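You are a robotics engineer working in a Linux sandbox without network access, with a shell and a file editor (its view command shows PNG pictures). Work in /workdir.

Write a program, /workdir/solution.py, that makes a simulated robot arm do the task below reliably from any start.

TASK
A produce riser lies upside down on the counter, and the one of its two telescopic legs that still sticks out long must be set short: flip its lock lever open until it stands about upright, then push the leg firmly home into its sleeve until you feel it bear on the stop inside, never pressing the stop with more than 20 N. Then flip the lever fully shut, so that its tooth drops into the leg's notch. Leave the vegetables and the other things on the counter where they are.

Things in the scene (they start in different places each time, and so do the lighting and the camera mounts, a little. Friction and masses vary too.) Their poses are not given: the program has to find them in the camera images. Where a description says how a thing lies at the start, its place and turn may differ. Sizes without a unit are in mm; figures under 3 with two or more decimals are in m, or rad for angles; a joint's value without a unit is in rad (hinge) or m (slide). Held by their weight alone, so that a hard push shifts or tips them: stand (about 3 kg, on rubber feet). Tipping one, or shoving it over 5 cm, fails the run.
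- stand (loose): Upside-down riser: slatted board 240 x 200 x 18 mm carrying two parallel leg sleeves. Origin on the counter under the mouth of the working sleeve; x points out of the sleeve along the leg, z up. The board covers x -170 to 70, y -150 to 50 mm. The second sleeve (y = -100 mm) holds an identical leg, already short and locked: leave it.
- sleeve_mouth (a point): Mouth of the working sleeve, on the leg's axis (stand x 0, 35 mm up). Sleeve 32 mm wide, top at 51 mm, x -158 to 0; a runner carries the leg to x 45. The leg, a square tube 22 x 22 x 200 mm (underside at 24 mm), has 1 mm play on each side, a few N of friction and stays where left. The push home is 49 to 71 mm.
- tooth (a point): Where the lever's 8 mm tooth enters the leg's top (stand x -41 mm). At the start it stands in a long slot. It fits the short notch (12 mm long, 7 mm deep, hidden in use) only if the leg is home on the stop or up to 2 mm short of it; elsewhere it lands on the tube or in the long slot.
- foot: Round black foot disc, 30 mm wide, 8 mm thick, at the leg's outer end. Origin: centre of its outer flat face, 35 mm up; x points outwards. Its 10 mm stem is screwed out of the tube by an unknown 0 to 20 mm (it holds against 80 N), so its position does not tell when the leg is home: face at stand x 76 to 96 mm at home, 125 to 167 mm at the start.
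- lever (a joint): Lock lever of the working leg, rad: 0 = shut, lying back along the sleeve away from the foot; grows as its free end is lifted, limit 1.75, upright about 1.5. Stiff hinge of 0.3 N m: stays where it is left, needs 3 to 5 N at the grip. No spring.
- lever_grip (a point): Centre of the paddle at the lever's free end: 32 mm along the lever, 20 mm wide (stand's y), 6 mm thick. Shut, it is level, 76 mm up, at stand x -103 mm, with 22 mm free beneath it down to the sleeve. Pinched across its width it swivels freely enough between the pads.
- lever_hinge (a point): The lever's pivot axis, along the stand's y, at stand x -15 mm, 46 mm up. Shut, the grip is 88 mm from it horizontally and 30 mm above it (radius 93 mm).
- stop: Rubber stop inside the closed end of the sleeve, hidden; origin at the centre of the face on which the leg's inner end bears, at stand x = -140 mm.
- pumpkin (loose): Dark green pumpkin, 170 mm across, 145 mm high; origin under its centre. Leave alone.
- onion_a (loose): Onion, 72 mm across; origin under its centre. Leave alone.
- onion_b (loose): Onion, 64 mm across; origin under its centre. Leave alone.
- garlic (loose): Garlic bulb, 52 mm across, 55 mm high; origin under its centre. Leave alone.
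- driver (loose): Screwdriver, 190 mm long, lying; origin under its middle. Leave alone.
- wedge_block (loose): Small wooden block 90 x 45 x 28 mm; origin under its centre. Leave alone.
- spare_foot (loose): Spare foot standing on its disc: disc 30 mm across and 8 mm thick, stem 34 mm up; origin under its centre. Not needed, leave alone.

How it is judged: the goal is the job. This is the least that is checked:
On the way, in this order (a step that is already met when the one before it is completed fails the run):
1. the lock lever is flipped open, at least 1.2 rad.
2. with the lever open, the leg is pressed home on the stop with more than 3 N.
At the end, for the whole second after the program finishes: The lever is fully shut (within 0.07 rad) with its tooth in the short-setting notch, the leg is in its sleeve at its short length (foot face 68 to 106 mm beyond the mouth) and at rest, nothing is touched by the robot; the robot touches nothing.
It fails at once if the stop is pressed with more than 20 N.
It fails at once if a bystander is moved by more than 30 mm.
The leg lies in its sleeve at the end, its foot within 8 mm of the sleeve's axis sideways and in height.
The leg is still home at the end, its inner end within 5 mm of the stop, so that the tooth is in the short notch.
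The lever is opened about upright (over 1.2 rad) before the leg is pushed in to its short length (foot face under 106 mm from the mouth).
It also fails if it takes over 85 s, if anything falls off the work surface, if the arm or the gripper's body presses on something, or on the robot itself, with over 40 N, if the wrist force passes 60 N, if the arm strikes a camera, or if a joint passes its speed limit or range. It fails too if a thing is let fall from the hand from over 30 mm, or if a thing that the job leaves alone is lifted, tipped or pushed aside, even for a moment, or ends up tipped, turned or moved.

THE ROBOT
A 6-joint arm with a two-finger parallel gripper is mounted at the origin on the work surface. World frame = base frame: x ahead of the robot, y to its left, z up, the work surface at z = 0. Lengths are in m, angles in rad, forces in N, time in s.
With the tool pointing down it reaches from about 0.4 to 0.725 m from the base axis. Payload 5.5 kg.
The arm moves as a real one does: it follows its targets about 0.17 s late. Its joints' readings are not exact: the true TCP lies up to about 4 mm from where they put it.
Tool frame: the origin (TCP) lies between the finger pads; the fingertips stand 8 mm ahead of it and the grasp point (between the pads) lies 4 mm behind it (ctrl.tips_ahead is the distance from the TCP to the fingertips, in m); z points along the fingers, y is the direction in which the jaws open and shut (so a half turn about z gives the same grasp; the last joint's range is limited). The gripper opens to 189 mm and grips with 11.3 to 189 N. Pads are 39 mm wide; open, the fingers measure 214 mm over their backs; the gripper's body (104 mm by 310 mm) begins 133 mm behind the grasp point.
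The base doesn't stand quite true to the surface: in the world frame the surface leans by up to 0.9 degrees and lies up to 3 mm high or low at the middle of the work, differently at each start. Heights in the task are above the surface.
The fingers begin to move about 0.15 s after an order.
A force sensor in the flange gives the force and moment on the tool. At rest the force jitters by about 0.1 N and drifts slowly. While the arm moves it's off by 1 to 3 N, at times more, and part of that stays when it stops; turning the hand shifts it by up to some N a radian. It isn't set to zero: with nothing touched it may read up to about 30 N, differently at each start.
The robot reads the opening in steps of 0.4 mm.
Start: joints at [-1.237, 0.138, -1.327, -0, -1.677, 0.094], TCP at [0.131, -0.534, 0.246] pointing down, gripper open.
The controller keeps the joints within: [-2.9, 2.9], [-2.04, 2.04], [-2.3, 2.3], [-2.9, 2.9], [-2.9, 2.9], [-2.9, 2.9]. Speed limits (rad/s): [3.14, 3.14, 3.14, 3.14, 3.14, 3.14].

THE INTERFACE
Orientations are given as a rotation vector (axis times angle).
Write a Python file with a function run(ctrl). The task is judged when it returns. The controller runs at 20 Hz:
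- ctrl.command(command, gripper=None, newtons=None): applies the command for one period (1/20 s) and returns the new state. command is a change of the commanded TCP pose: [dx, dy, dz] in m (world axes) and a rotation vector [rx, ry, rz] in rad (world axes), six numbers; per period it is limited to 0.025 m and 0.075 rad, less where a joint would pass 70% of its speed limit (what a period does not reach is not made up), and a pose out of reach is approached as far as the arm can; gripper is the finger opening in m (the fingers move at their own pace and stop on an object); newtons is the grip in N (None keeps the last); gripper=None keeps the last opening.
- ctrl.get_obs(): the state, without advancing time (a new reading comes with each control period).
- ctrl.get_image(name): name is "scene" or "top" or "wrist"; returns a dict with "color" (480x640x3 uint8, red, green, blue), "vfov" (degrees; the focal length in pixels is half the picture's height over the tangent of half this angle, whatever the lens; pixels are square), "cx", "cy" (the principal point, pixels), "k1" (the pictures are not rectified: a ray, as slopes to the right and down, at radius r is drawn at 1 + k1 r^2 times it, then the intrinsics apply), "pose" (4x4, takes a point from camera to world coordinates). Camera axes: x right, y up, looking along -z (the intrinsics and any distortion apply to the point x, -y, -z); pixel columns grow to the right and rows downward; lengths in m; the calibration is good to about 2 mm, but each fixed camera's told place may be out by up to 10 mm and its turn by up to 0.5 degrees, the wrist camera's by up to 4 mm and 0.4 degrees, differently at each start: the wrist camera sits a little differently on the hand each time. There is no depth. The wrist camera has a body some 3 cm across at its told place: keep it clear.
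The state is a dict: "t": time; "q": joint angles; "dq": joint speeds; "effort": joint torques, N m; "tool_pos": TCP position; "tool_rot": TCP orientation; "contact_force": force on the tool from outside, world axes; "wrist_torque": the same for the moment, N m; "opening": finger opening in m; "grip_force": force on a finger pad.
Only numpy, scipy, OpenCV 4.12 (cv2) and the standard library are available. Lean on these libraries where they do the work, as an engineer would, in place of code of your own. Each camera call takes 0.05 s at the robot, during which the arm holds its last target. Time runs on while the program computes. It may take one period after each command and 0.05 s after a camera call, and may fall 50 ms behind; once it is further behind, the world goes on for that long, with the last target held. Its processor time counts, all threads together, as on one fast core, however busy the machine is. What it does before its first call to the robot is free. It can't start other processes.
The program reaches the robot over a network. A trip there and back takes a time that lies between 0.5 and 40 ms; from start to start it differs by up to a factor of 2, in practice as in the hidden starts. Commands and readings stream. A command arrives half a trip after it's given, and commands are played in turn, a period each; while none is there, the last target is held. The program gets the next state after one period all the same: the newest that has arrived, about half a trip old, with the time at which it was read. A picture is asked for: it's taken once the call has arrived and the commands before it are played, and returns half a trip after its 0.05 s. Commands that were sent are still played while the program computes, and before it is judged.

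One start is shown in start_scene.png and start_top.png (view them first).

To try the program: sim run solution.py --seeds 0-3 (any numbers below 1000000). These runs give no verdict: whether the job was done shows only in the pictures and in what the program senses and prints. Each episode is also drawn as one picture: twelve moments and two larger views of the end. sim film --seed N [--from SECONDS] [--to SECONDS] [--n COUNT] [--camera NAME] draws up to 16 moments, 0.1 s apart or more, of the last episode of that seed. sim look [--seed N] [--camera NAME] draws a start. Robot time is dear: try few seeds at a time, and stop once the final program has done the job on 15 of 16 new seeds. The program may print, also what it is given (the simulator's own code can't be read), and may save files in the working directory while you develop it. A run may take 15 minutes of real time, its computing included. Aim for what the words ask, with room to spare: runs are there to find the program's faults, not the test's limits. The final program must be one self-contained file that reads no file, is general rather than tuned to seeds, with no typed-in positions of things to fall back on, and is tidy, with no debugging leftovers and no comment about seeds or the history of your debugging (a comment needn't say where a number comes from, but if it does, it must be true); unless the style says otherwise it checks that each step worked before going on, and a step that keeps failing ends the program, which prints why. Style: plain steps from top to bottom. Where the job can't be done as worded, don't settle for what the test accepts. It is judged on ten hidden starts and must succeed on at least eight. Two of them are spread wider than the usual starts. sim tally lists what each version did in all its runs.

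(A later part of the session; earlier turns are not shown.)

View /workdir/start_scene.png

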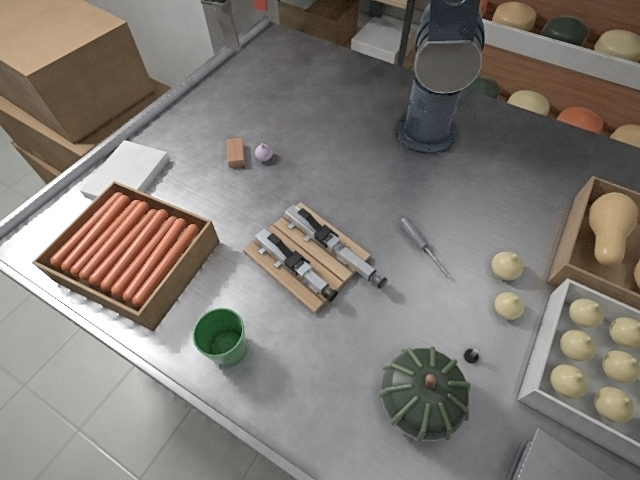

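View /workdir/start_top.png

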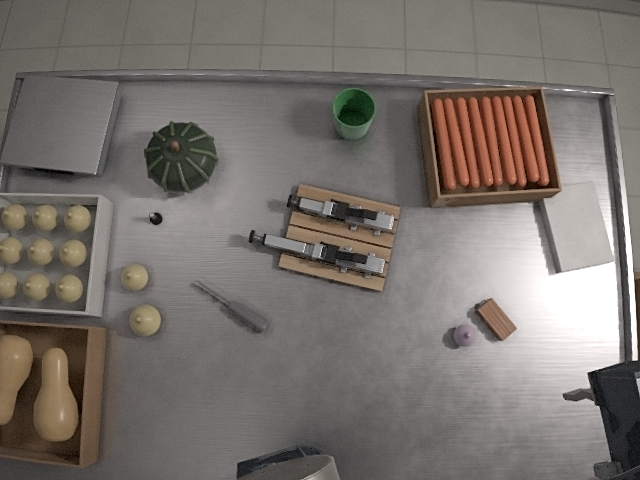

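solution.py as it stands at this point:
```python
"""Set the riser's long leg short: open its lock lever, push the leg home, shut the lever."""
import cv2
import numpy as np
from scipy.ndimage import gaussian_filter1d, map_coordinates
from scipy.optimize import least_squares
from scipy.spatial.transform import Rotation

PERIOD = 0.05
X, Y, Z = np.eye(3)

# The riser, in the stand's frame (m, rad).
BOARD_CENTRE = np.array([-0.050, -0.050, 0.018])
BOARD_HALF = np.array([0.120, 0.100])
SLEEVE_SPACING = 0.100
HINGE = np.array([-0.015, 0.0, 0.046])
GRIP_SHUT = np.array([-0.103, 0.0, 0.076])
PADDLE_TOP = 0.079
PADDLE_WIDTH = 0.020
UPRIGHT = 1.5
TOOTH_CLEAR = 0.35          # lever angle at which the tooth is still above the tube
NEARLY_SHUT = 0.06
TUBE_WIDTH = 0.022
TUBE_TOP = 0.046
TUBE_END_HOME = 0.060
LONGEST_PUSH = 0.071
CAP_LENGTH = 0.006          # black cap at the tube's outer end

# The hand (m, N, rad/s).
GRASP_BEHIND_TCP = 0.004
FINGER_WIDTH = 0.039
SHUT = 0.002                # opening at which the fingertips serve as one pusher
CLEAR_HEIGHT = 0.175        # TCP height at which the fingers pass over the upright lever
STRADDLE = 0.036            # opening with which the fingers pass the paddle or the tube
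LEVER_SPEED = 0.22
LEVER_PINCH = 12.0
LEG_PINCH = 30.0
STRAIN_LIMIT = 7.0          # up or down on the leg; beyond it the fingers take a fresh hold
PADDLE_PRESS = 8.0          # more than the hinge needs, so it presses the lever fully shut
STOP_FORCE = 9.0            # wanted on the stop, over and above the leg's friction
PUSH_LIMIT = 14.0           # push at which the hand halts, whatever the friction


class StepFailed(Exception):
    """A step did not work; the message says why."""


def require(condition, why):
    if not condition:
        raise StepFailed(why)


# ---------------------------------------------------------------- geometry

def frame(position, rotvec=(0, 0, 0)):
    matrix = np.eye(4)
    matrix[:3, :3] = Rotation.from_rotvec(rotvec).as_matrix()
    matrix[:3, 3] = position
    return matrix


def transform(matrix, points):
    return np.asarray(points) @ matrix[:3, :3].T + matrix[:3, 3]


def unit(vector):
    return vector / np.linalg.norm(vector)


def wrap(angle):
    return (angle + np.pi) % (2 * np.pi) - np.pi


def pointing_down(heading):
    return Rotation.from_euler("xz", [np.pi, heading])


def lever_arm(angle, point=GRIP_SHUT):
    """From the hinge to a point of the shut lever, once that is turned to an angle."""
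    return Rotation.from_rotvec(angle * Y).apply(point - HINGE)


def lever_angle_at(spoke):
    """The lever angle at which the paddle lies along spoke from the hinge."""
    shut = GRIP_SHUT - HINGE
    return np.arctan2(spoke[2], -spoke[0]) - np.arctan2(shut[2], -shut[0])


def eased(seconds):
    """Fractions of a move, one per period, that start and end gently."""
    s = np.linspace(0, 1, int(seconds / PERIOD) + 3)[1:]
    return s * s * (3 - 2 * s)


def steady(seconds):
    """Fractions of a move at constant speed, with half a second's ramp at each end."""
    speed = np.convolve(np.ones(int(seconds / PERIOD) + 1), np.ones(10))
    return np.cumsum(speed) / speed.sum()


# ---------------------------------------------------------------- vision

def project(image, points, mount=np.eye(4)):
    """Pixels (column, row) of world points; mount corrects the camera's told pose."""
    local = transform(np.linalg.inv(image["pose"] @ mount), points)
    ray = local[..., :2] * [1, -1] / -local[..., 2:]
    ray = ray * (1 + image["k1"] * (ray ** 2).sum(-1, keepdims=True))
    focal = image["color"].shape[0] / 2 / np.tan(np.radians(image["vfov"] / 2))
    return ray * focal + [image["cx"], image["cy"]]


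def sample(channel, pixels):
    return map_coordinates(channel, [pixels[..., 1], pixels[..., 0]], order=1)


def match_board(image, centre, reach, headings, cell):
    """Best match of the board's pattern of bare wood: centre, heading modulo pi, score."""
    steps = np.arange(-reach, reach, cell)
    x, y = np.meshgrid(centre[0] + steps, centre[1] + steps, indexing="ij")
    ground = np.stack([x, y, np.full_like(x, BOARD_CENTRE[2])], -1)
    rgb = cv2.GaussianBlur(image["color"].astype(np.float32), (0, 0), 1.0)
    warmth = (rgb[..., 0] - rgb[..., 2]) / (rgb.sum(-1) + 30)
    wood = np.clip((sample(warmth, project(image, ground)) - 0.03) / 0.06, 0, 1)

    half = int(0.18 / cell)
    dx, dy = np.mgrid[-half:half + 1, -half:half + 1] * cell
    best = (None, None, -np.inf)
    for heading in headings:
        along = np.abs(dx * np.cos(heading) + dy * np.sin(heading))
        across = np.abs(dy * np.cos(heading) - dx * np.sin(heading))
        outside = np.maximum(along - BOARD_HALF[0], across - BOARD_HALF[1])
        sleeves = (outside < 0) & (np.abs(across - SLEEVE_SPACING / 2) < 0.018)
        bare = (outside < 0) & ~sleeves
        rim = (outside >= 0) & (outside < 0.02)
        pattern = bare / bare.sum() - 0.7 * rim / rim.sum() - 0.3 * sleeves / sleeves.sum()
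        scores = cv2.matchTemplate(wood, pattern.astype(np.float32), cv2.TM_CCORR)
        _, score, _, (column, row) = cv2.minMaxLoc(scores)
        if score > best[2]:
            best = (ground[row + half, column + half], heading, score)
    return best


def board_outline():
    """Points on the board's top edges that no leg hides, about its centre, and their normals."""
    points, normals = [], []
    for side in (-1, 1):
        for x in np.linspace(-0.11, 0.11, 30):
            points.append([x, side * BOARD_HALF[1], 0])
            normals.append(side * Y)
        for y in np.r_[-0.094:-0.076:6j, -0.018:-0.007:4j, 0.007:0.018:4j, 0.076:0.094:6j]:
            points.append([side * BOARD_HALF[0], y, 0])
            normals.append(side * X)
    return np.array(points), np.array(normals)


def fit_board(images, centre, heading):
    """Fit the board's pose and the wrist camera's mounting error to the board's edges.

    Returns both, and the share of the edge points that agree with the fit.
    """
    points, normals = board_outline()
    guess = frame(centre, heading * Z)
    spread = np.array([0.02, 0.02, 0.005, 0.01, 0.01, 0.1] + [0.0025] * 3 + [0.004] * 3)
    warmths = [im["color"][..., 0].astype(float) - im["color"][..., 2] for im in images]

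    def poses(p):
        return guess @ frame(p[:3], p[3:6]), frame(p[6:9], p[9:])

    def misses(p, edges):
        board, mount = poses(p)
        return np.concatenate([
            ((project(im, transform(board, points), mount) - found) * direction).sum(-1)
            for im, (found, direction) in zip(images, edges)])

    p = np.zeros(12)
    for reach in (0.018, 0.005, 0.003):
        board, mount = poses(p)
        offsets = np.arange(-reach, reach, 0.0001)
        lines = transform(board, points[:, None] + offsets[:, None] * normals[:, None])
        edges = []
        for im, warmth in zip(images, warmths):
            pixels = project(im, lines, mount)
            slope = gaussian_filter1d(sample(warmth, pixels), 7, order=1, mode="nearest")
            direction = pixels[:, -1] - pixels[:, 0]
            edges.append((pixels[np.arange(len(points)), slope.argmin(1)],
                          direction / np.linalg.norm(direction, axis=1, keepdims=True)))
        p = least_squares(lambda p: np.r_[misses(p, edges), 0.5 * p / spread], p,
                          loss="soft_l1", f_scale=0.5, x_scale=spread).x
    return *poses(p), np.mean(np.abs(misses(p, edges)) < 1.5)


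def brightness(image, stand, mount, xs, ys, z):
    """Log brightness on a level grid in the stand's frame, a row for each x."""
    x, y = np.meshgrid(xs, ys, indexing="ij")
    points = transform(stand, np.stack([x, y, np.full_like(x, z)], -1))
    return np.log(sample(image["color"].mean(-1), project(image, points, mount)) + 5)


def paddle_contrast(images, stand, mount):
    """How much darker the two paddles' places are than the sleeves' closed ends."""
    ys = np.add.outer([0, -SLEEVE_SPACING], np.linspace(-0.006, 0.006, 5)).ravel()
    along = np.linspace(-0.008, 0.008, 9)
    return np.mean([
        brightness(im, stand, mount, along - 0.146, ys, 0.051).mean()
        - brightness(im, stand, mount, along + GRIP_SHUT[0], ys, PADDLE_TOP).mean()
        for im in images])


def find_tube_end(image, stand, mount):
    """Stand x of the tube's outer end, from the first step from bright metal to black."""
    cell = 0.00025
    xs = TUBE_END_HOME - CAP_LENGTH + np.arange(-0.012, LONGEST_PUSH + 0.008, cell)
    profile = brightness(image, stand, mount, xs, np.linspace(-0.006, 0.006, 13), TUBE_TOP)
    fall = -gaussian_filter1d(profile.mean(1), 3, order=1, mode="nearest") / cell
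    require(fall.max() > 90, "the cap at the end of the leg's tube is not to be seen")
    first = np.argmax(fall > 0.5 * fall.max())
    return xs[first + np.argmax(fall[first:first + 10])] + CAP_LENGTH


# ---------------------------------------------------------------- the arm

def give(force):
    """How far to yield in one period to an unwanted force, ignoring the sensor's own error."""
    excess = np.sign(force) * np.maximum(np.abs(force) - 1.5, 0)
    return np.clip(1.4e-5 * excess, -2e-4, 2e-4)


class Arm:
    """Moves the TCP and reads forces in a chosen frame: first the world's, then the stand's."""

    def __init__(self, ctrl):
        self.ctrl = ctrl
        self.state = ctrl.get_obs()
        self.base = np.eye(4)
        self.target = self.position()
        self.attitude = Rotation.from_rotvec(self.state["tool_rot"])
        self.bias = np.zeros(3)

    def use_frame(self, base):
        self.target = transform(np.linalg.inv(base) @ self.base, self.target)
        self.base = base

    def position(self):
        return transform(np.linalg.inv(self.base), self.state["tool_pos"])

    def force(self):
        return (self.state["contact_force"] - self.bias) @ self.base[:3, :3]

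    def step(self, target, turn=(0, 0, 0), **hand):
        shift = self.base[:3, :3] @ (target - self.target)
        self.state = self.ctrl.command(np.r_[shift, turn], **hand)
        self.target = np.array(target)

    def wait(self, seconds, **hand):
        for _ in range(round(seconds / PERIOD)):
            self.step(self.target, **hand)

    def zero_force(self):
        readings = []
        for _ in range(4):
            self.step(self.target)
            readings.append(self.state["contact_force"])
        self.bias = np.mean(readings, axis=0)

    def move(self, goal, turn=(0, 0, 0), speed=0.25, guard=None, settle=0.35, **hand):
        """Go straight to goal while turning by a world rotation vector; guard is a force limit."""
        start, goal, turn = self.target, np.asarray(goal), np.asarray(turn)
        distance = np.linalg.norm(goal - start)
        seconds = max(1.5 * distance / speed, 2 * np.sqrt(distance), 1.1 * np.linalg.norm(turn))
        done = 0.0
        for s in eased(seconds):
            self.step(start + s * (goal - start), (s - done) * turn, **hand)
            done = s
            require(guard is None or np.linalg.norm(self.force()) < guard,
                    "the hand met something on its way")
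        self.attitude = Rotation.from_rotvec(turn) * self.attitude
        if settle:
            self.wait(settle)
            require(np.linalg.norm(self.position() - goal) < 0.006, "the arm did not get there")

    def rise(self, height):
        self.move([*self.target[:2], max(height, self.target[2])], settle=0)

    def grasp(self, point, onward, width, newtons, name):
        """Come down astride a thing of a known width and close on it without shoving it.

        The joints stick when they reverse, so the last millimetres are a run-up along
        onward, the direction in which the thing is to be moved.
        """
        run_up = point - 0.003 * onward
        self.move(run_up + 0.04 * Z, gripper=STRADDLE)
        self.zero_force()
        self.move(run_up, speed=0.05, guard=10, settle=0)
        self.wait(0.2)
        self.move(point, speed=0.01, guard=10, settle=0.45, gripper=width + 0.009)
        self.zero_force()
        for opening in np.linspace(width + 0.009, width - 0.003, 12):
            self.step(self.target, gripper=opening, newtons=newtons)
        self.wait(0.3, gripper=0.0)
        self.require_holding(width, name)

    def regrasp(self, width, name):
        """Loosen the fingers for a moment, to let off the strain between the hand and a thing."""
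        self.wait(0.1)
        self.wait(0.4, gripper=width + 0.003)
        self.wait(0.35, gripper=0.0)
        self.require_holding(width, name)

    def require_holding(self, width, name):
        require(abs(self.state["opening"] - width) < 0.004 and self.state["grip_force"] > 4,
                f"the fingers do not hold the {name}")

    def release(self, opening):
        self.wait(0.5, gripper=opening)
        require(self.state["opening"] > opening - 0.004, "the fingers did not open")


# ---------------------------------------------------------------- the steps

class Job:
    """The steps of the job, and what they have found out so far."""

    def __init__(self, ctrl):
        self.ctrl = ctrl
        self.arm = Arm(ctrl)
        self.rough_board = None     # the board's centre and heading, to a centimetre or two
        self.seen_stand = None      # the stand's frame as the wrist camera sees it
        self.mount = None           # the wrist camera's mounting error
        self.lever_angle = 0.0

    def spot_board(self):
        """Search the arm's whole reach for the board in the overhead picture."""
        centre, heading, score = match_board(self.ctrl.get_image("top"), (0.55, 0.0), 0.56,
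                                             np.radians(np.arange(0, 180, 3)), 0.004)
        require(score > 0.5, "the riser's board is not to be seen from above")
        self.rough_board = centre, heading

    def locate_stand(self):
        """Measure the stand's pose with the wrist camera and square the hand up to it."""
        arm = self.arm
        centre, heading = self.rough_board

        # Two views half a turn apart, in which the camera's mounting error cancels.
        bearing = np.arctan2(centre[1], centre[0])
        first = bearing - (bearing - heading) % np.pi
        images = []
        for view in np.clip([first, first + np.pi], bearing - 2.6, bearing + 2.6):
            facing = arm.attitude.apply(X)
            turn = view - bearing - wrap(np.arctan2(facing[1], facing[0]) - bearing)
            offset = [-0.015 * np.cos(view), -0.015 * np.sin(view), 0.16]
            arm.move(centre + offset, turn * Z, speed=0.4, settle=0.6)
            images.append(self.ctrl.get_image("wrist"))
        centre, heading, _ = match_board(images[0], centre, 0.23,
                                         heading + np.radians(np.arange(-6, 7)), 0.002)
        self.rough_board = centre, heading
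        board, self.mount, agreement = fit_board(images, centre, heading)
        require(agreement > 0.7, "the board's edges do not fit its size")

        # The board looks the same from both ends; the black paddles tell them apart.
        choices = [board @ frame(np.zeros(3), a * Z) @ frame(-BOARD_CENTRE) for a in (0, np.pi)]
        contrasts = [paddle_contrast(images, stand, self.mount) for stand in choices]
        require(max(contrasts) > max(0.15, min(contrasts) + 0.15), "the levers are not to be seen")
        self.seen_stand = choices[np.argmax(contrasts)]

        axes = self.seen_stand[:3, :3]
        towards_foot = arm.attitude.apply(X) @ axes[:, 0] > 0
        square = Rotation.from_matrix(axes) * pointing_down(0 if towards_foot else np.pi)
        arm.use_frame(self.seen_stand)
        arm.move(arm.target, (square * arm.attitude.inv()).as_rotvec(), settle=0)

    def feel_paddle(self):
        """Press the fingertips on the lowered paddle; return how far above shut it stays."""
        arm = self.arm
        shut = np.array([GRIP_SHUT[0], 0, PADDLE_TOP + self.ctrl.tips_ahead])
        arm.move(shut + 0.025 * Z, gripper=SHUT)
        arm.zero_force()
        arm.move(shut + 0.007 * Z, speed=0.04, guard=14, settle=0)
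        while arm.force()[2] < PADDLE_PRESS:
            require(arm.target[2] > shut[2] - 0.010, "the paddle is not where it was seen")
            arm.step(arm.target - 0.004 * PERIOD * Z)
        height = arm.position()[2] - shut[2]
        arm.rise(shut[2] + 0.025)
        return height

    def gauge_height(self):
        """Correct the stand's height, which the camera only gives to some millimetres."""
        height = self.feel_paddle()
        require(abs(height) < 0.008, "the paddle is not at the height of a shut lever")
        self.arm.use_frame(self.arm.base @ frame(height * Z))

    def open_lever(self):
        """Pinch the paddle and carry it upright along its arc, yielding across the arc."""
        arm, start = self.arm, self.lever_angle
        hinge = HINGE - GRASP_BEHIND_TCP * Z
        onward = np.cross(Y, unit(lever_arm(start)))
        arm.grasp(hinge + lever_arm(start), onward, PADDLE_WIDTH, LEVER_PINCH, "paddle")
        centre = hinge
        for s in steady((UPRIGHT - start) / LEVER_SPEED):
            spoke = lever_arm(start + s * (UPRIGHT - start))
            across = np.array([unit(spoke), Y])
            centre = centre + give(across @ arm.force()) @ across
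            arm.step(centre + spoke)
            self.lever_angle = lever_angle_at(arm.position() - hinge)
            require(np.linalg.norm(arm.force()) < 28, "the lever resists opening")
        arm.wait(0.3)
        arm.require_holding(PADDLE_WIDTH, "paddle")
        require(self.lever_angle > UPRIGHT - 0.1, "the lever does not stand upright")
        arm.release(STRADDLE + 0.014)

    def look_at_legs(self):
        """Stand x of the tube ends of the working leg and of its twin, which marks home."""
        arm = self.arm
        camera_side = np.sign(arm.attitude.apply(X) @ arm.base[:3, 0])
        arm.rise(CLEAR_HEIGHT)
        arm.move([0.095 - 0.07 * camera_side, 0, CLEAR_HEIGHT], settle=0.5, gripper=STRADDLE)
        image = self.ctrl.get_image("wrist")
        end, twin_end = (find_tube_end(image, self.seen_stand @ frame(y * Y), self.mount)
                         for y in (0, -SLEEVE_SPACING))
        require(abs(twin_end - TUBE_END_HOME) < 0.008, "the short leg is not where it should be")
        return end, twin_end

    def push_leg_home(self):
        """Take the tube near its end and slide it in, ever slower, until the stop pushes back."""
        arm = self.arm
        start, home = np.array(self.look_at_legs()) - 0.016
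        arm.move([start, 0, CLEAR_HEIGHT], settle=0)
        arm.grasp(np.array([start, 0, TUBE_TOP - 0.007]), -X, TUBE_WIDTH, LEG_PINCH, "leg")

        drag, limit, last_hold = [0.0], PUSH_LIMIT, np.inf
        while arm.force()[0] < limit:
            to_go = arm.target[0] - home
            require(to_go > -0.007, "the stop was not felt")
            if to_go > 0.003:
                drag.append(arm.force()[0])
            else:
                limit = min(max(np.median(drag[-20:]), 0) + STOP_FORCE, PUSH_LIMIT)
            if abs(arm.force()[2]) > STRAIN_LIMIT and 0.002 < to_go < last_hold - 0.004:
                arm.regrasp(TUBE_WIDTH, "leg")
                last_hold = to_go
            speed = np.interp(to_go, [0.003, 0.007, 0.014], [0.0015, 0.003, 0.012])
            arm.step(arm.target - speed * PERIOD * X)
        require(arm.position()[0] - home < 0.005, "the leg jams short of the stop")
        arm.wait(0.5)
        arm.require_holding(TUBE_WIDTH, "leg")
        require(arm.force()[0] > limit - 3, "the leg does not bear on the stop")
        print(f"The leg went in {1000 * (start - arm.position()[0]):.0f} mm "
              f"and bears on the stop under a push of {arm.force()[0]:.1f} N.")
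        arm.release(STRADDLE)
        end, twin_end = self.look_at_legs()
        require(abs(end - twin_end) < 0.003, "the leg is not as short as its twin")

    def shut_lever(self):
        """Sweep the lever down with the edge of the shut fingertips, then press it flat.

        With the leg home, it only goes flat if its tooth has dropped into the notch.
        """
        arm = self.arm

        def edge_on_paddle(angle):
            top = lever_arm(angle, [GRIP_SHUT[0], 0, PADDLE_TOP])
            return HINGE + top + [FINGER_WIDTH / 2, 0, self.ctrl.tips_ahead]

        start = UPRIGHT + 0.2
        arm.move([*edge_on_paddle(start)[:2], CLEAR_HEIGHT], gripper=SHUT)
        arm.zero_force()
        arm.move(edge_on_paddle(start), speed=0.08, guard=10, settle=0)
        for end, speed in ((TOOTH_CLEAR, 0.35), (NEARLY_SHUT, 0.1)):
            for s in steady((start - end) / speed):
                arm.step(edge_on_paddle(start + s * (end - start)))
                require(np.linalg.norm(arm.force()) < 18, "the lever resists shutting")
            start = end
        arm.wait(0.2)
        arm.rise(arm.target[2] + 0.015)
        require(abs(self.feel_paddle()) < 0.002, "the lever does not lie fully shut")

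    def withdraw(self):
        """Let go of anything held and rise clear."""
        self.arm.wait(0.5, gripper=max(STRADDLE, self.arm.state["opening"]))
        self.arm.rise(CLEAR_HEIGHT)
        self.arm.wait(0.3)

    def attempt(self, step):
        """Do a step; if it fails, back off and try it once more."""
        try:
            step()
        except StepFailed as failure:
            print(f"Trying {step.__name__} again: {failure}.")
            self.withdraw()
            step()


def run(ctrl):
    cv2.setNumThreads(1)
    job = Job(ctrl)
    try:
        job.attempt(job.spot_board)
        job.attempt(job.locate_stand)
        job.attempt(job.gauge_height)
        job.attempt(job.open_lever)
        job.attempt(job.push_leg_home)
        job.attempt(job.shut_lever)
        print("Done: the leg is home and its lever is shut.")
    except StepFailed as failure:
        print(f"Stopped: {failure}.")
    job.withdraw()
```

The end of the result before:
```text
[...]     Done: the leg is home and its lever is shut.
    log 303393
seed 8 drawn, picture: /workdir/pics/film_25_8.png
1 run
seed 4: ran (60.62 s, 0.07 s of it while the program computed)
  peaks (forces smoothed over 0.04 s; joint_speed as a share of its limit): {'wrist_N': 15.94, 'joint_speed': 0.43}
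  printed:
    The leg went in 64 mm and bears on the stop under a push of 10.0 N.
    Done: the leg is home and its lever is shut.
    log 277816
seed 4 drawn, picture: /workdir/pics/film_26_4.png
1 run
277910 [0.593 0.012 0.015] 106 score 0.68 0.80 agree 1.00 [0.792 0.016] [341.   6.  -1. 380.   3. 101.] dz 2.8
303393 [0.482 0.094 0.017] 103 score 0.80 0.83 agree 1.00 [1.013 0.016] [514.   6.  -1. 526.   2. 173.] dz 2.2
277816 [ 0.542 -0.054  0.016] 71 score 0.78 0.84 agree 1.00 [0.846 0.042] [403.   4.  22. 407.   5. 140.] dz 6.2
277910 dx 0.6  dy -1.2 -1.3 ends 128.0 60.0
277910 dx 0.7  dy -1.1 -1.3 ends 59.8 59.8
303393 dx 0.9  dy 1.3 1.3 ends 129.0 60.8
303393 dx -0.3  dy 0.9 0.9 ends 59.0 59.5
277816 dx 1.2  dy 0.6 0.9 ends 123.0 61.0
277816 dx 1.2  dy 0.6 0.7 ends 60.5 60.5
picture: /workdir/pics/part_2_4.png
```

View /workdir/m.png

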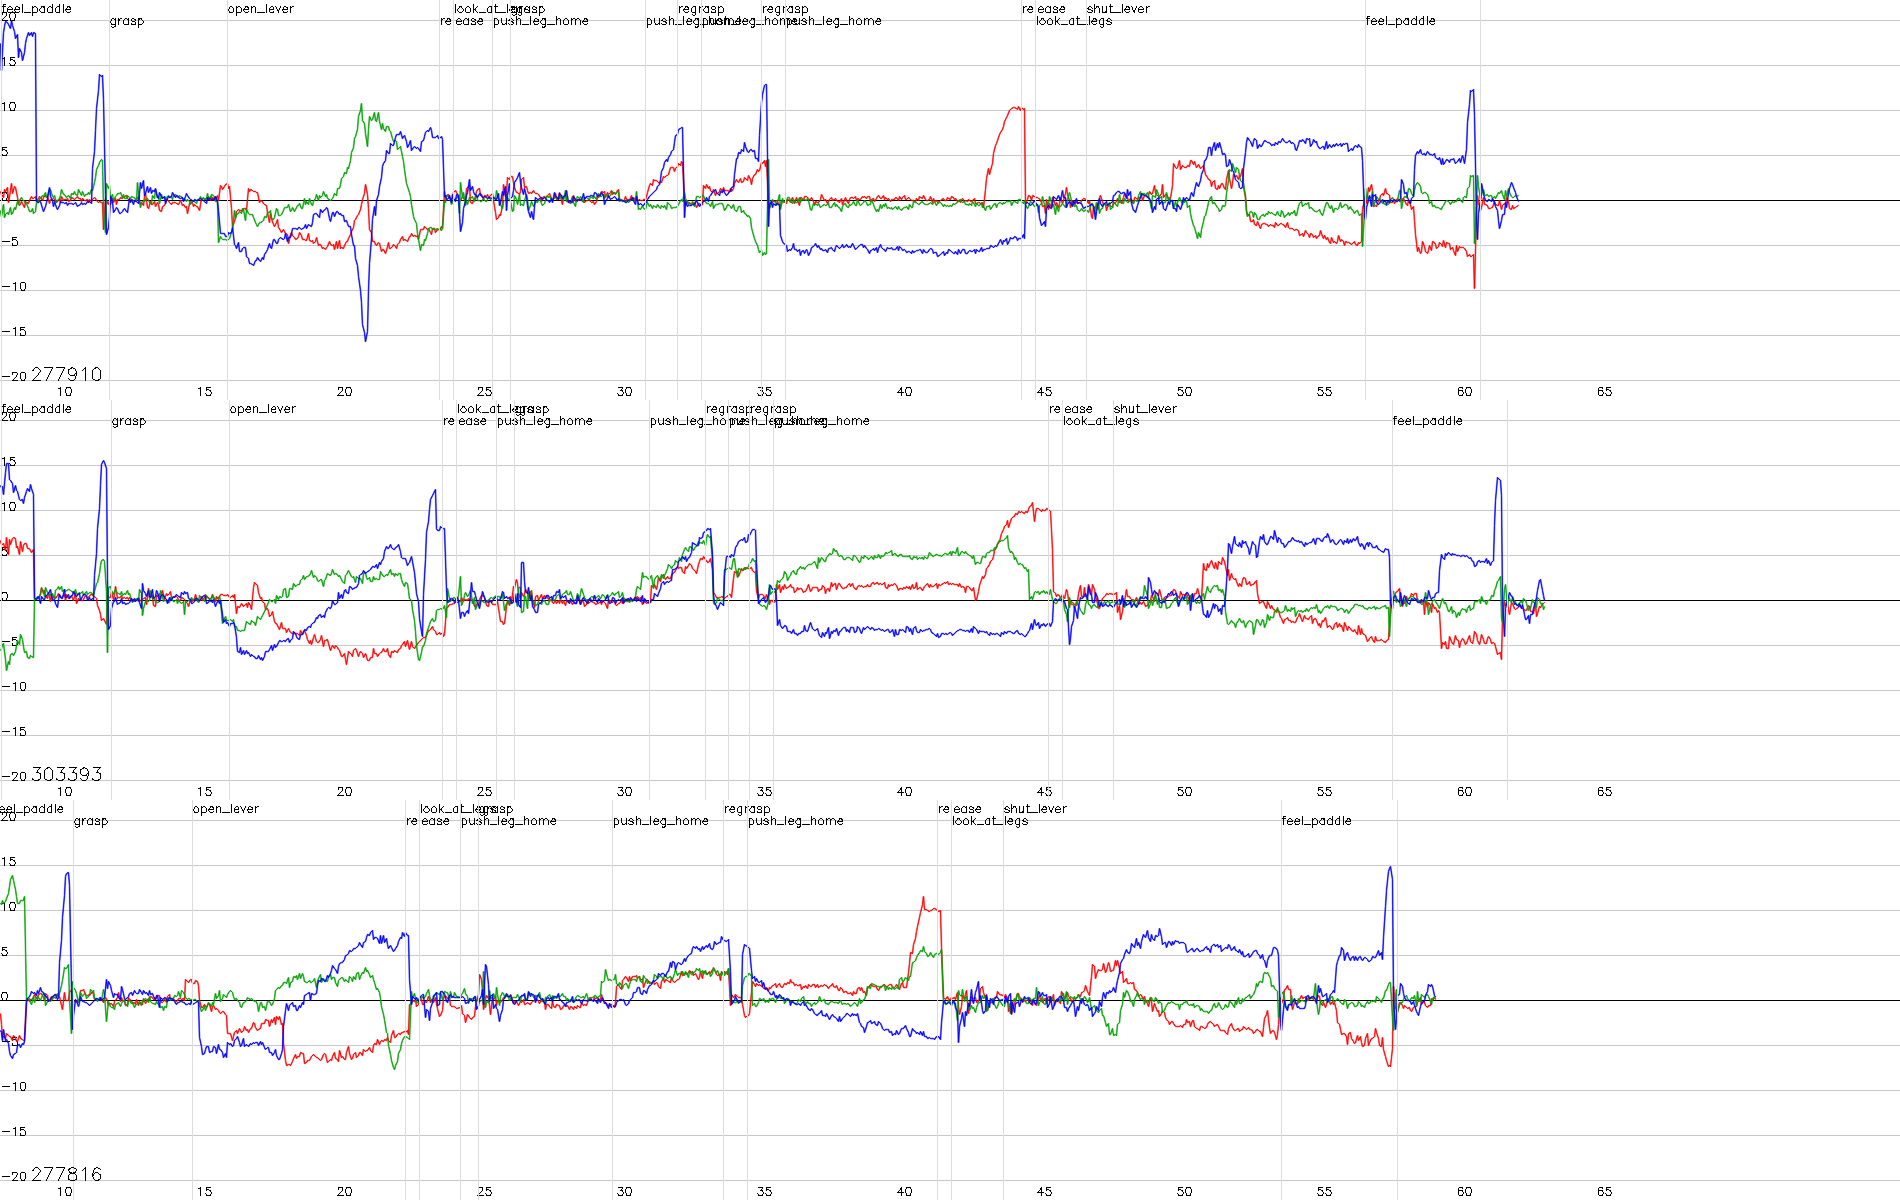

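```bash
cd /workdir; python3 - <<'E'
s=open('solution.py').read()
def rep(a,b):
    global s
    assert s.count(a)==1,a
    s=s.replace(a,b)
rep("STOP_FORCE = 9.0            # wanted on the stop, over and above the leg's friction\n","STOP_FORCE = 7.5            # wanted on the stop, over and above the leg's friction\nLEAST_STOP_FORCE = 5.0      # settled for if the whole stand starts to creep instead\n")
rep('''                limit = min(max(np.median(drag[-20:]), 0) + STOP_FORCE, PUSH_LIMIT)
''','''                wanted = np.interp(to_go, [-0.004, -0.001], [LEAST_STOP_FORCE, STOP_FORCE])
                limit = min(max(np.median(drag[-20:]), 0) + wanted, PUSH_LIMIT)
''')
rep("PADDLE_PRESS = 8.0          #","PADDLE_PRESS = 9.5          #")
rep("shut + 0.007 * Z","shut + 0.011 * Z")
rep("abs(height) < 0.008","abs(height) < 0.010")
rep("arm.force()[0] > limit - 3","arm.force()[0] > limit - 2")
open('solution.py','w').write(s)
E
cat solution.py; sim run solution.py --seeds 200-203
```

```text
"""Set the riser's long leg short: open its lock lever, push the leg home, shut the lever."""
import cv2
import numpy as np
from scipy.ndimage import gaussian_filter1d, map_coordinates
from scipy.optimize import least_squares
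from scipy.spatial.transform import Rotation

PERIOD = 0.05
X, Y, Z = np.eye(3)

# The riser, in the stand's frame (m, rad).
BOARD_CENTRE = np.array([-0.050, -0.050, 0.018])
BOARD_HALF = np.array([0.120, 0.100])
SLEEVE_SPACING = 0.100
HINGE = np.array([-0.015, 0.0, 0.046])
GRIP_SHUT = np.array([-0.103, 0.0, 0.076])
PADDLE_TOP = 0.079
PADDLE_WIDTH = 0.020
UPRIGHT = 1.5
TOOTH_CLEAR = 0.35          # lever angle at which the tooth is still above the tube
NEARLY_SHUT = 0.06
TUBE_WIDTH = 0.022
TUBE_TOP = 0.046
TUBE_END_HOME = 0.060
LONGEST_PUSH = 0.071
CAP_LENGTH = 0.006          # black cap at the tube's outer end

# The hand (m, N, rad/s).
GRASP_BEHIND_TCP = 0.004
FINGER_WIDTH = 0.039
SHUT = 0.002                # opening at which the fingertips serve as one pusher
CLEAR_HEIGHT = 0.175        # TCP height at which the fingers pass over the upright lever
STRADDLE = 0.036            # opening with which the fingers pass the paddle or the tube
LEVER_SPEED = 0.22
LEVER_PINCH = 12.0
LEG_PINCH = 30.0
STRAIN_LIMIT = 7.0          # up or down on the leg; beyond it the fingers take a fresh hold
PADDLE_PRESS = 9.5          # more than the hinge needs, so it presses the lever fully shut
STOP_FORCE = 7.5            # wanted on the stop, over and above the leg's friction
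LEAST_STOP_FORCE = 5.0      # settled for if the whole stand starts to creep instead
PUSH_LIMIT = 14.0           # push at which the hand halts, whatever the friction


class StepFailed(Exception):
    """A step did not work; the message says why."""


def require(condition, why):
    if not condition:
        raise StepFailed(why)


# ---------------------------------------------------------------- geometry

def frame(position, rotvec=(0, 0, 0)):
    matrix = np.eye(4)
    matrix[:3, :3] = Rotation.from_rotvec(rotvec).as_matrix()
    matrix[:3, 3] = position
    return matrix


def transform(matrix, points):
    return np.asarray(points) @ matrix[:3, :3].T + matrix[:3, 3]


def unit(vector):
    return vector / np.linalg.norm(vector)


def wrap(angle):
    return (angle + np.pi) % (2 * np.pi) - np.pi


def pointing_down(heading):
    return Rotation.from_euler("xz", [np.pi, heading])


def lever_arm(angle, point=GRIP_SHUT):
    """From the hinge to a point of the shut lever, once that is turned to an angle."""
    return Rotation.from_rotvec(angle * Y).apply(point - HINGE)


def lever_angle_at(spoke):
    """The lever angle at which the paddle lies along spoke from the hinge."""
    shut = GRIP_SHUT - HINGE
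    return np.arctan2(spoke[2], -spoke[0]) - np.arctan2(shut[2], -shut[0])


def eased(seconds):
    """Fractions of a move, one per period, that start and end gently."""
    s = np.linspace(0, 1, int(seconds / PERIOD) + 3)[1:]
    return s * s * (3 - 2 * s)


def steady(seconds):
    """Fractions of a move at constant speed, with half a second's ramp at each end."""
    speed = np.convolve(np.ones(int(seconds / PERIOD) + 1), np.ones(10))
    return np.cumsum(speed) / speed.sum()


# ---------------------------------------------------------------- vision

def project(image, points, mount=np.eye(4)):
    """Pixels (column, row) of world points; mount corrects the camera's told pose."""
    local = transform(np.linalg.inv(image["pose"] @ mount), points)
    ray = local[..., :2] * [1, -1] / -local[..., 2:]
    ray = ray * (1 + image["k1"] * (ray ** 2).sum(-1, keepdims=True))
    focal = image["color"].shape[0] / 2 / np.tan(np.radians(image["vfov"] / 2))
    return ray * focal + [image["cx"], image["cy"]]


def sample(channel, pixels):
    return map_coordinates(channel, [pixels[..., 1], pixels[..., 0]], order=1)


def match_board(image, centre, reach, headings, cell):
    """Best match of the board's pattern of bare wood: centre, heading modulo pi, score."""
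    steps = np.arange(-reach, reach, cell)
    x, y = np.meshgrid(centre[0] + steps, centre[1] + steps, indexing="ij")
    ground = np.stack([x, y, np.full_like(x, BOARD_CENTRE[2])], -1)
    rgb = cv2.GaussianBlur(image["color"].astype(np.float32), (0, 0), 1.0)
    warmth = (rgb[..., 0] - rgb[..., 2]) / (rgb.sum(-1) + 30)
    wood = np.clip((sample(warmth, project(image, ground)) - 0.03) / 0.06, 0, 1)

    half = int(0.18 / cell)
    dx, dy = np.mgrid[-half:half + 1, -half:half + 1] * cell
    best = (None, None, -np.inf)
    for heading in headings:
        along = np.abs(dx * np.cos(heading) + dy * np.sin(heading))
        across = np.abs(dy * np.cos(heading) - dx * np.sin(heading))
        outside = np.maximum(along - BOARD_HALF[0], across - BOARD_HALF[1])
        sleeves = (outside < 0) & (np.abs(across - SLEEVE_SPACING / 2) < 0.018)
        bare = (outside < 0) & ~sleeves
        rim = (outside >= 0) & (outside < 0.02)
        pattern = bare / bare.sum() - 0.7 * rim / rim.sum() - 0.3 * sleeves / sleeves.sum()
        scores = cv2.matchTemplate(wood, pattern.astype(np.float32), cv2.TM_CCORR)
        _, score, _, (column, row) = cv2.minMaxLoc(scores)
        if score > best[2]:
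            best = (ground[row + half, column + half], heading, score)
    return best


def board_outline():
    """Points on the board's top edges that no leg hides, about its centre, and their normals."""
    points, normals = [], []
    for side in (-1, 1):
        for x in np.linspace(-0.11, 0.11, 30):
            points.append([x, side * BOARD_HALF[1], 0])
            normals.append(side * Y)
        for y in np.r_[-0.094:-0.076:6j, -0.018:-0.007:4j, 0.007:0.018:4j, 0.076:0.094:6j]:
            points.append([side * BOARD_HALF[0], y, 0])
            normals.append(side * X)
    return np.array(points), np.array(normals)


def fit_board(images, centre, heading):
    """Fit the board's pose and the wrist camera's mounting error to the board's edges.

    Returns both, and the share of the edge points that agree with the fit.
    """
    points, normals = board_outline()
    guess = frame(centre, heading * Z)
    spread = np.array([0.02, 0.02, 0.005, 0.01, 0.01, 0.1] + [0.0025] * 3 + [0.004] * 3)
    warmths = [im["color"][..., 0].astype(float) - im["color"][..., 2] for im in images]

    def poses(p):
        return guess @ frame(p[:3], p[3:6]), frame(p[6:9], p[9:])

    def misses(p, edges):
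        board, mount = poses(p)
        return np.concatenate([
            ((project(im, transform(board, points), mount) - found) * direction).sum(-1)
            for im, (found, direction) in zip(images, edges)])

    p = np.zeros(12)
    for reach in (0.018, 0.005, 0.003):
        board, mount = poses(p)
        offsets = np.arange(-reach, reach, 0.0001)
        lines = transform(board, points[:, None] + offsets[:, None] * normals[:, None])
        edges = []
        for im, warmth in zip(images, warmths):
            pixels = project(im, lines, mount)
            slope = gaussian_filter1d(sample(warmth, pixels), 7, order=1, mode="nearest")
            direction = pixels[:, -1] - pixels[:, 0]
            edges.append((pixels[np.arange(len(points)), slope.argmin(1)],
                          direction / np.linalg.norm(direction, axis=1, keepdims=True)))
        p = least_squares(lambda p: np.r_[misses(p, edges), 0.5 * p / spread], p,
                          loss="soft_l1", f_scale=0.5, x_scale=spread).x
    return *poses(p), np.mean(np.abs(misses(p, edges)) < 1.5)


def brightness(image, stand, mount, xs, ys, z):
    """Log brightness on a level grid in the stand's frame, a row for each x."""
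    x, y = np.meshgrid(xs, ys, indexing="ij")
    points = transform(stand, np.stack([x, y, np.full_like(x, z)], -1))
    return np.log(sample(image["color"].mean(-1), project(image, points, mount)) + 5)


def paddle_contrast(images, stand, mount):
    """How much darker the two paddles' places are than the sleeves' closed ends."""
    ys = np.add.outer([0, -SLEEVE_SPACING], np.linspace(-0.006, 0.006, 5)).ravel()
    along = np.linspace(-0.008, 0.008, 9)
    return np.mean([
        brightness(im, stand, mount, along - 0.146, ys, 0.051).mean()
        - brightness(im, stand, mount, along + GRIP_SHUT[0], ys, PADDLE_TOP).mean()
        for im in images])


def find_tube_end(image, stand, mount):
    """Stand x of the tube's outer end, from the first step from bright metal to black."""
    cell = 0.00025
    xs = TUBE_END_HOME - CAP_LENGTH + np.arange(-0.012, LONGEST_PUSH + 0.008, cell)
    profile = brightness(image, stand, mount, xs, np.linspace(-0.006, 0.006, 13), TUBE_TOP)
    fall = -gaussian_filter1d(profile.mean(1), 3, order=1, mode="nearest") / cell
    require(fall.max() > 90, "the cap at the end of the leg's tube is not to be seen")
    first = np.argmax(fall > 0.5 * fall.max())
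    return xs[first + np.argmax(fall[first:first + 10])] + CAP_LENGTH


# ---------------------------------------------------------------- the arm

def give(force):
    """How far to yield in one period to an unwanted force, ignoring the sensor's own error."""
    excess = np.sign(force) * np.maximum(np.abs(force) - 1.5, 0)
    return np.clip(1.4e-5 * excess, -2e-4, 2e-4)


class Arm:
    """Moves the TCP and reads forces in a chosen frame: first the world's, then the stand's."""

    def __init__(self, ctrl):
        self.ctrl = ctrl
        self.state = ctrl.get_obs()
        self.base = np.eye(4)
        self.target = self.position()
        self.attitude = Rotation.from_rotvec(self.state["tool_rot"])
        self.bias = np.zeros(3)

    def use_frame(self, base):
        self.target = transform(np.linalg.inv(base) @ self.base, self.target)
        self.base = base

    def position(self):
        return transform(np.linalg.inv(self.base), self.state["tool_pos"])

    def force(self):
        return (self.state["contact_force"] - self.bias) @ self.base[:3, :3]

    def step(self, target, turn=(0, 0, 0), **hand):
        shift = self.base[:3, :3] @ (target - self.target)
        self.state = self.ctrl.command(np.r_[shift, turn], **hand)
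        self.target = np.array(target)

    def wait(self, seconds, **hand):
        for _ in range(round(seconds / PERIOD)):
            self.step(self.target, **hand)

    def zero_force(self):
        readings = []
        for _ in range(4):
            self.step(self.target)
            readings.append(self.state["contact_force"])
        self.bias = np.mean(readings, axis=0)

    def move(self, goal, turn=(0, 0, 0), speed=0.25, guard=None, settle=0.35, **hand):
        """Go straight to goal while turning by a world rotation vector; guard is a force limit."""
        start, goal, turn = self.target, np.asarray(goal), np.asarray(turn)
        distance = np.linalg.norm(goal - start)
        seconds = max(1.5 * distance / speed, 2 * np.sqrt(distance), 1.1 * np.linalg.norm(turn))
        done = 0.0
        for s in eased(seconds):
            self.step(start + s * (goal - start), (s - done) * turn, **hand)
            done = s
            require(guard is None or np.linalg.norm(self.force()) < guard,
                    "the hand met something on its way")
        self.attitude = Rotation.from_rotvec(turn) * self.attitude
        if settle:
            self.wait(settle)
            require(np.linalg.norm(self.position() - goal) < 0.006, "the arm did not get there")

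    def rise(self, height):
        self.move([*self.target[:2], max(height, self.target[2])], settle=0)

    def grasp(self, point, onward, width, newtons, name):
        """Come down astride a thing of a known width and close on it without shoving it.

        The joints stick when they reverse, so the last millimetres are a run-up along
        onward, the direction in which the thing is to be moved.
        """
        run_up = point - 0.003 * onward
        self.move(run_up + 0.04 * Z, gripper=STRADDLE)
        self.zero_force()
        self.move(run_up, speed=0.05, guard=10, settle=0)
        self.wait(0.2)
        self.move(point, speed=0.01, guard=10, settle=0.45, gripper=width + 0.009)
        self.zero_force()
        for opening in np.linspace(width + 0.009, width - 0.003, 12):
            self.step(self.target, gripper=opening, newtons=newtons)
        self.wait(0.3, gripper=0.0)
        self.require_holding(width, name)

    def regrasp(self, width, name):
        """Loosen the fingers for a moment, to let off the strain between the hand and a thing."""
        self.wait(0.1)
        self.wait(0.4, gripper=width + 0.003)
        self.wait(0.35, gripper=0.0)
        self.require_holding(width, name)

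    def require_holding(self, width, name):
        require(abs(self.state["opening"] - width) < 0.004 and self.state["grip_force"] > 4,
                f"the fingers do not hold the {name}")

    def release(self, opening):
        self.wait(0.5, gripper=opening)
        require(self.state["opening"] > opening - 0.004, "the fingers did not open")


# ---------------------------------------------------------------- the steps

class Job:
    """The steps of the job, and what they have found out so far."""

    def __init__(self, ctrl):
        self.ctrl = ctrl
        self.arm = Arm(ctrl)
        self.rough_board = None     # the board's centre and heading, to a centimetre or two
        self.seen_stand = None      # the stand's frame as the wrist camera sees it
        self.mount = None           # the wrist camera's mounting error
        self.lever_angle = 0.0

    def spot_board(self):
        """Search the arm's whole reach for the board in the overhead picture."""
        centre, heading, score = match_board(self.ctrl.get_image("top"), (0.55, 0.0), 0.56,
                                             np.radians(np.arange(0, 180, 3)), 0.004)
        require(score > 0.5, "the riser's board is not to be seen from above")
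        self.rough_board = centre, heading

    def locate_stand(self):
        """Measure the stand's pose with the wrist camera and square the hand up to it."""
        arm = self.arm
        centre, heading = self.rough_board

        # Two views half a turn apart, in which the camera's mounting error cancels.
        bearing = np.arctan2(centre[1], centre[0])
        first = bearing - (bearing - heading) % np.pi
        images = []
        for view in np.clip([first, first + np.pi], bearing - 2.6, bearing + 2.6):
            facing = arm.attitude.apply(X)
            turn = view - bearing - wrap(np.arctan2(facing[1], facing[0]) - bearing)
            offset = [-0.015 * np.cos(view), -0.015 * np.sin(view), 0.16]
            arm.move(centre + offset, turn * Z, speed=0.4, settle=0.6)
            images.append(self.ctrl.get_image("wrist"))
        centre, heading, _ = match_board(images[0], centre, 0.23,
                                         heading + np.radians(np.arange(-6, 7)), 0.002)
        self.rough_board = centre, heading
        board, self.mount, agreement = fit_board(images, centre, heading)
        require(agreement > 0.7, "the board's edges do not fit its size")

        # The board looks the same from both ends; the black paddles tell them apart.
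        choices = [board @ frame(np.zeros(3), a * Z) @ frame(-BOARD_CENTRE) for a in (0, np.pi)]
        contrasts = [paddle_contrast(images, stand, self.mount) for stand in choices]
        require(max(contrasts) > max(0.15, min(contrasts) + 0.15), "the levers are not to be seen")
        self.seen_stand = choices[np.argmax(contrasts)]

        axes = self.seen_stand[:3, :3]
        towards_foot = arm.attitude.apply(X) @ axes[:, 0] > 0
        square = Rotation.from_matrix(axes) * pointing_down(0 if towards_foot else np.pi)
        arm.use_frame(self.seen_stand)
        arm.move(arm.target, (square * arm.attitude.inv()).as_rotvec(), settle=0)

    def feel_paddle(self):
        """Press the fingertips on the lowered paddle; return how far above shut it stays."""
        arm = self.arm
        shut = np.array([GRIP_SHUT[0], 0, PADDLE_TOP + self.ctrl.tips_ahead])
        arm.move(shut + 0.025 * Z, gripper=SHUT)
        arm.zero_force()
        arm.move(shut + 0.011 * Z, speed=0.04, guard=14, settle=0)
        while arm.force()[2] < PADDLE_PRESS:
            require(arm.target[2] > shut[2] - 0.010, "the paddle is not where it was seen")
            arm.step(arm.target - 0.004 * PERIOD * Z)
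        height = arm.position()[2] - shut[2]
        arm.rise(shut[2] + 0.025)
        return height

    def gauge_height(self):
        """Correct the stand's height, which the camera only gives to some millimetres."""
        height = self.feel_paddle()
        require(abs(height) < 0.010, "the paddle is not at the height of a shut lever")
        self.arm.use_frame(self.arm.base @ frame(height * Z))

    def open_lever(self):
        """Pinch the paddle and carry it upright along its arc, yielding across the arc."""
        arm, start = self.arm, self.lever_angle
        hinge = HINGE - GRASP_BEHIND_TCP * Z
        onward = np.cross(Y, unit(lever_arm(start)))
        arm.grasp(hinge + lever_arm(start), onward, PADDLE_WIDTH, LEVER_PINCH, "paddle")
        centre = hinge
        for s in steady((UPRIGHT - start) / LEVER_SPEED):
            spoke = lever_arm(start + s * (UPRIGHT - start))
            across = np.array([unit(spoke), Y])
            centre = centre + give(across @ arm.force()) @ across
            arm.step(centre + spoke)
            self.lever_angle = lever_angle_at(arm.position() - hinge)
            require(np.linalg.norm(arm.force()) < 28, "the lever resists opening")
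        arm.wait(0.3)
        arm.require_holding(PADDLE_WIDTH, "paddle")
        require(self.lever_angle > UPRIGHT - 0.1, "the lever does not stand upright")
        arm.release(STRADDLE + 0.014)

    def look_at_legs(self):
        """Stand x of the tube ends of the working leg and of its twin, which marks home."""
        arm = self.arm
        camera_side = np.sign(arm.attitude.apply(X) @ arm.base[:3, 0])
        arm.rise(CLEAR_HEIGHT)
        arm.move([0.095 - 0.07 * camera_side, 0, CLEAR_HEIGHT], settle=0.5, gripper=STRADDLE)
        image = self.ctrl.get_image("wrist")
        end, twin_end = (find_tube_end(image, self.seen_stand @ frame(y * Y), self.mount)
                         for y in (0, -SLEEVE_SPACING))
        require(abs(twin_end - TUBE_END_HOME) < 0.008, "the short leg is not where it should be")
        return end, twin_end

    def push_leg_home(self):
        """Take the tube near its end and slide it in, ever slower, until the stop pushes back."""
        arm = self.arm
        start, home = np.array(self.look_at_legs()) - 0.016
        arm.move([start, 0, CLEAR_HEIGHT], settle=0)
        arm.grasp(np.array([start, 0, TUBE_TOP - 0.007]), -X, TUBE_WIDTH, LEG_PINCH, "leg")

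        drag, limit, last_hold = [0.0], PUSH_LIMIT, np.inf
        while arm.force()[0] < limit:
            to_go = arm.target[0] - home
            require(to_go > -0.007, "the stop was not felt")
            if to_go > 0.003:
                drag.append(arm.force()[0])
            else:
                wanted = np.interp(to_go, [-0.004, -0.001], [LEAST_STOP_FORCE, STOP_FORCE])
                limit = min(max(np.median(drag[-20:]), 0) + wanted, PUSH_LIMIT)
            if abs(arm.force()[2]) > STRAIN_LIMIT and 0.002 < to_go < last_hold - 0.004:
                arm.regrasp(TUBE_WIDTH, "leg")
                last_hold = to_go
            speed = np.interp(to_go, [0.003, 0.007, 0.014], [0.0015, 0.003, 0.012])
            arm.step(arm.target - speed * PERIOD * X)
        require(arm.position()[0] - home < 0.005, "the leg jams short of the stop")
        arm.wait(0.5)
        arm.require_holding(TUBE_WIDTH, "leg")
        require(arm.force()[0] > limit - 2, "the leg does not bear on the stop")
        print(f"The leg went in {1000 * (start - arm.position()[0]):.0f} mm "
              f"and bears on the stop under a push of {arm.force()[0]:.1f} N.")
        arm.release(STRADDLE)
        end, twin_end = self.look_at_legs()
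        require(abs(end - twin_end) < 0.003, "the leg is not as short as its twin")

    def shut_lever(self):
        """Sweep the lever down with the edge of the shut fingertips, then press it flat.

        With the leg home, it only goes flat if its tooth has dropped into the notch.
        """
        arm = self.arm

        def edge_on_paddle(angle):
            top = lever_arm(angle, [GRIP_SHUT[0], 0, PADDLE_TOP])
            return HINGE + top + [FINGER_WIDTH / 2, 0, self.ctrl.tips_ahead]

        start = UPRIGHT + 0.2
        arm.move([*edge_on_paddle(start)[:2], CLEAR_HEIGHT], gripper=SHUT)
        arm.zero_force()
        arm.move(edge_on_paddle(start), speed=0.08, guard=10, settle=0)
        for end, speed in ((TOOTH_CLEAR, 0.35), (NEARLY_SHUT, 0.1)):
            for s in steady((start - end) / speed):
                arm.step(edge_on_paddle(start + s * (end - start)))
                require(np.linalg.norm(arm.force()) < 18, "the lever resists shutting")
            start = end
        arm.wait(0.2)
        arm.rise(arm.target[2] + 0.015)
        require(abs(self.feel_paddle()) < 0.002, "the lever does not lie fully shut")

    def withdraw(self):
        """Let go of anything held and rise clear."""
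        self.arm.wait(0.5, gripper=max(STRADDLE, self.arm.state["opening"]))
        self.arm.rise(CLEAR_HEIGHT)
        self.arm.wait(0.3)

    def attempt(self, step):
        """Do a step; if it fails, back off and try it once more."""
        try:
            step()
        except StepFailed as failure:
            print(f"Trying {step.__name__} again: {failure}.")
            self.withdraw()
            step()


def run(ctrl):
    cv2.setNumThreads(1)
    job = Job(ctrl)
    try:
        job.attempt(job.spot_board)
        job.attempt(job.locate_stand)
        job.attempt(job.gauge_height)
        job.attempt(job.open_lever)
        job.attempt(job.push_leg_home)
        job.attempt(job.shut_lever)
        print("Done: the leg is home and its lever is shut.")
    except StepFailed as failure:
        print(f"Stopped: {failure}.")
    job.withdraw()
seed 200: ran (62.76 s, 0.07 s of it while the program computed)
  peaks (forces smoothed over 0.04 s; joint_speed as a share of its limit): {'wrist_N': 15.5, 'joint_speed': 0.43}
  printed:
    The leg went in 62 mm and bears on the stop under a push of 12.0 N.
    Done: the leg is home and its lever is shut.
seed 201: ran (61.99 s, 0.07 s of it while the program computed)
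  peaks (forces smoothed over 0.04 s; joint_speed as a share of its limit): {'wrist_N': 17.12, 'joint_speed': 0.43}
  printed:
    The leg went in 65 mm and bears on the stop under a push of 11.1 N.
    Done: the leg is home and its lever is shut.
seed 202: ran (63.18 s, 0.08 s of it while the program computed)
  peaks (forces smoothed over 0.04 s; joint_speed as a share of its limit): {'wrist_N': 17.6, 'joint_speed': 0.43}
  printed:
    The leg went in 57 mm and bears on the stop under a push of 9.5 N.
    Done: the leg is home and its lever is shut.
seed 203: ran (60.43 s, 0.08 s of it while the program computed)
  peaks (forces smoothed over 0.04 s; joint_speed as a share of its limit): {'wrist_N': 17.61, 'joint_speed': 0.43}
  printed:
    The leg went in 56 mm and bears on the stop under a push of 11.1 N.
    Done: the leg is home and its lever is shut.
seed 200 drawn, picture: /workdir/pics/film_30_200.png
seed 201 drawn, picture: /workdir/pics/film_30_201.png
seed 202 drawn, picture: /workdir/pics/film_30_202.png
seed 203 drawn, picture: /workdir/pics/film_30_203.png
4 run
```

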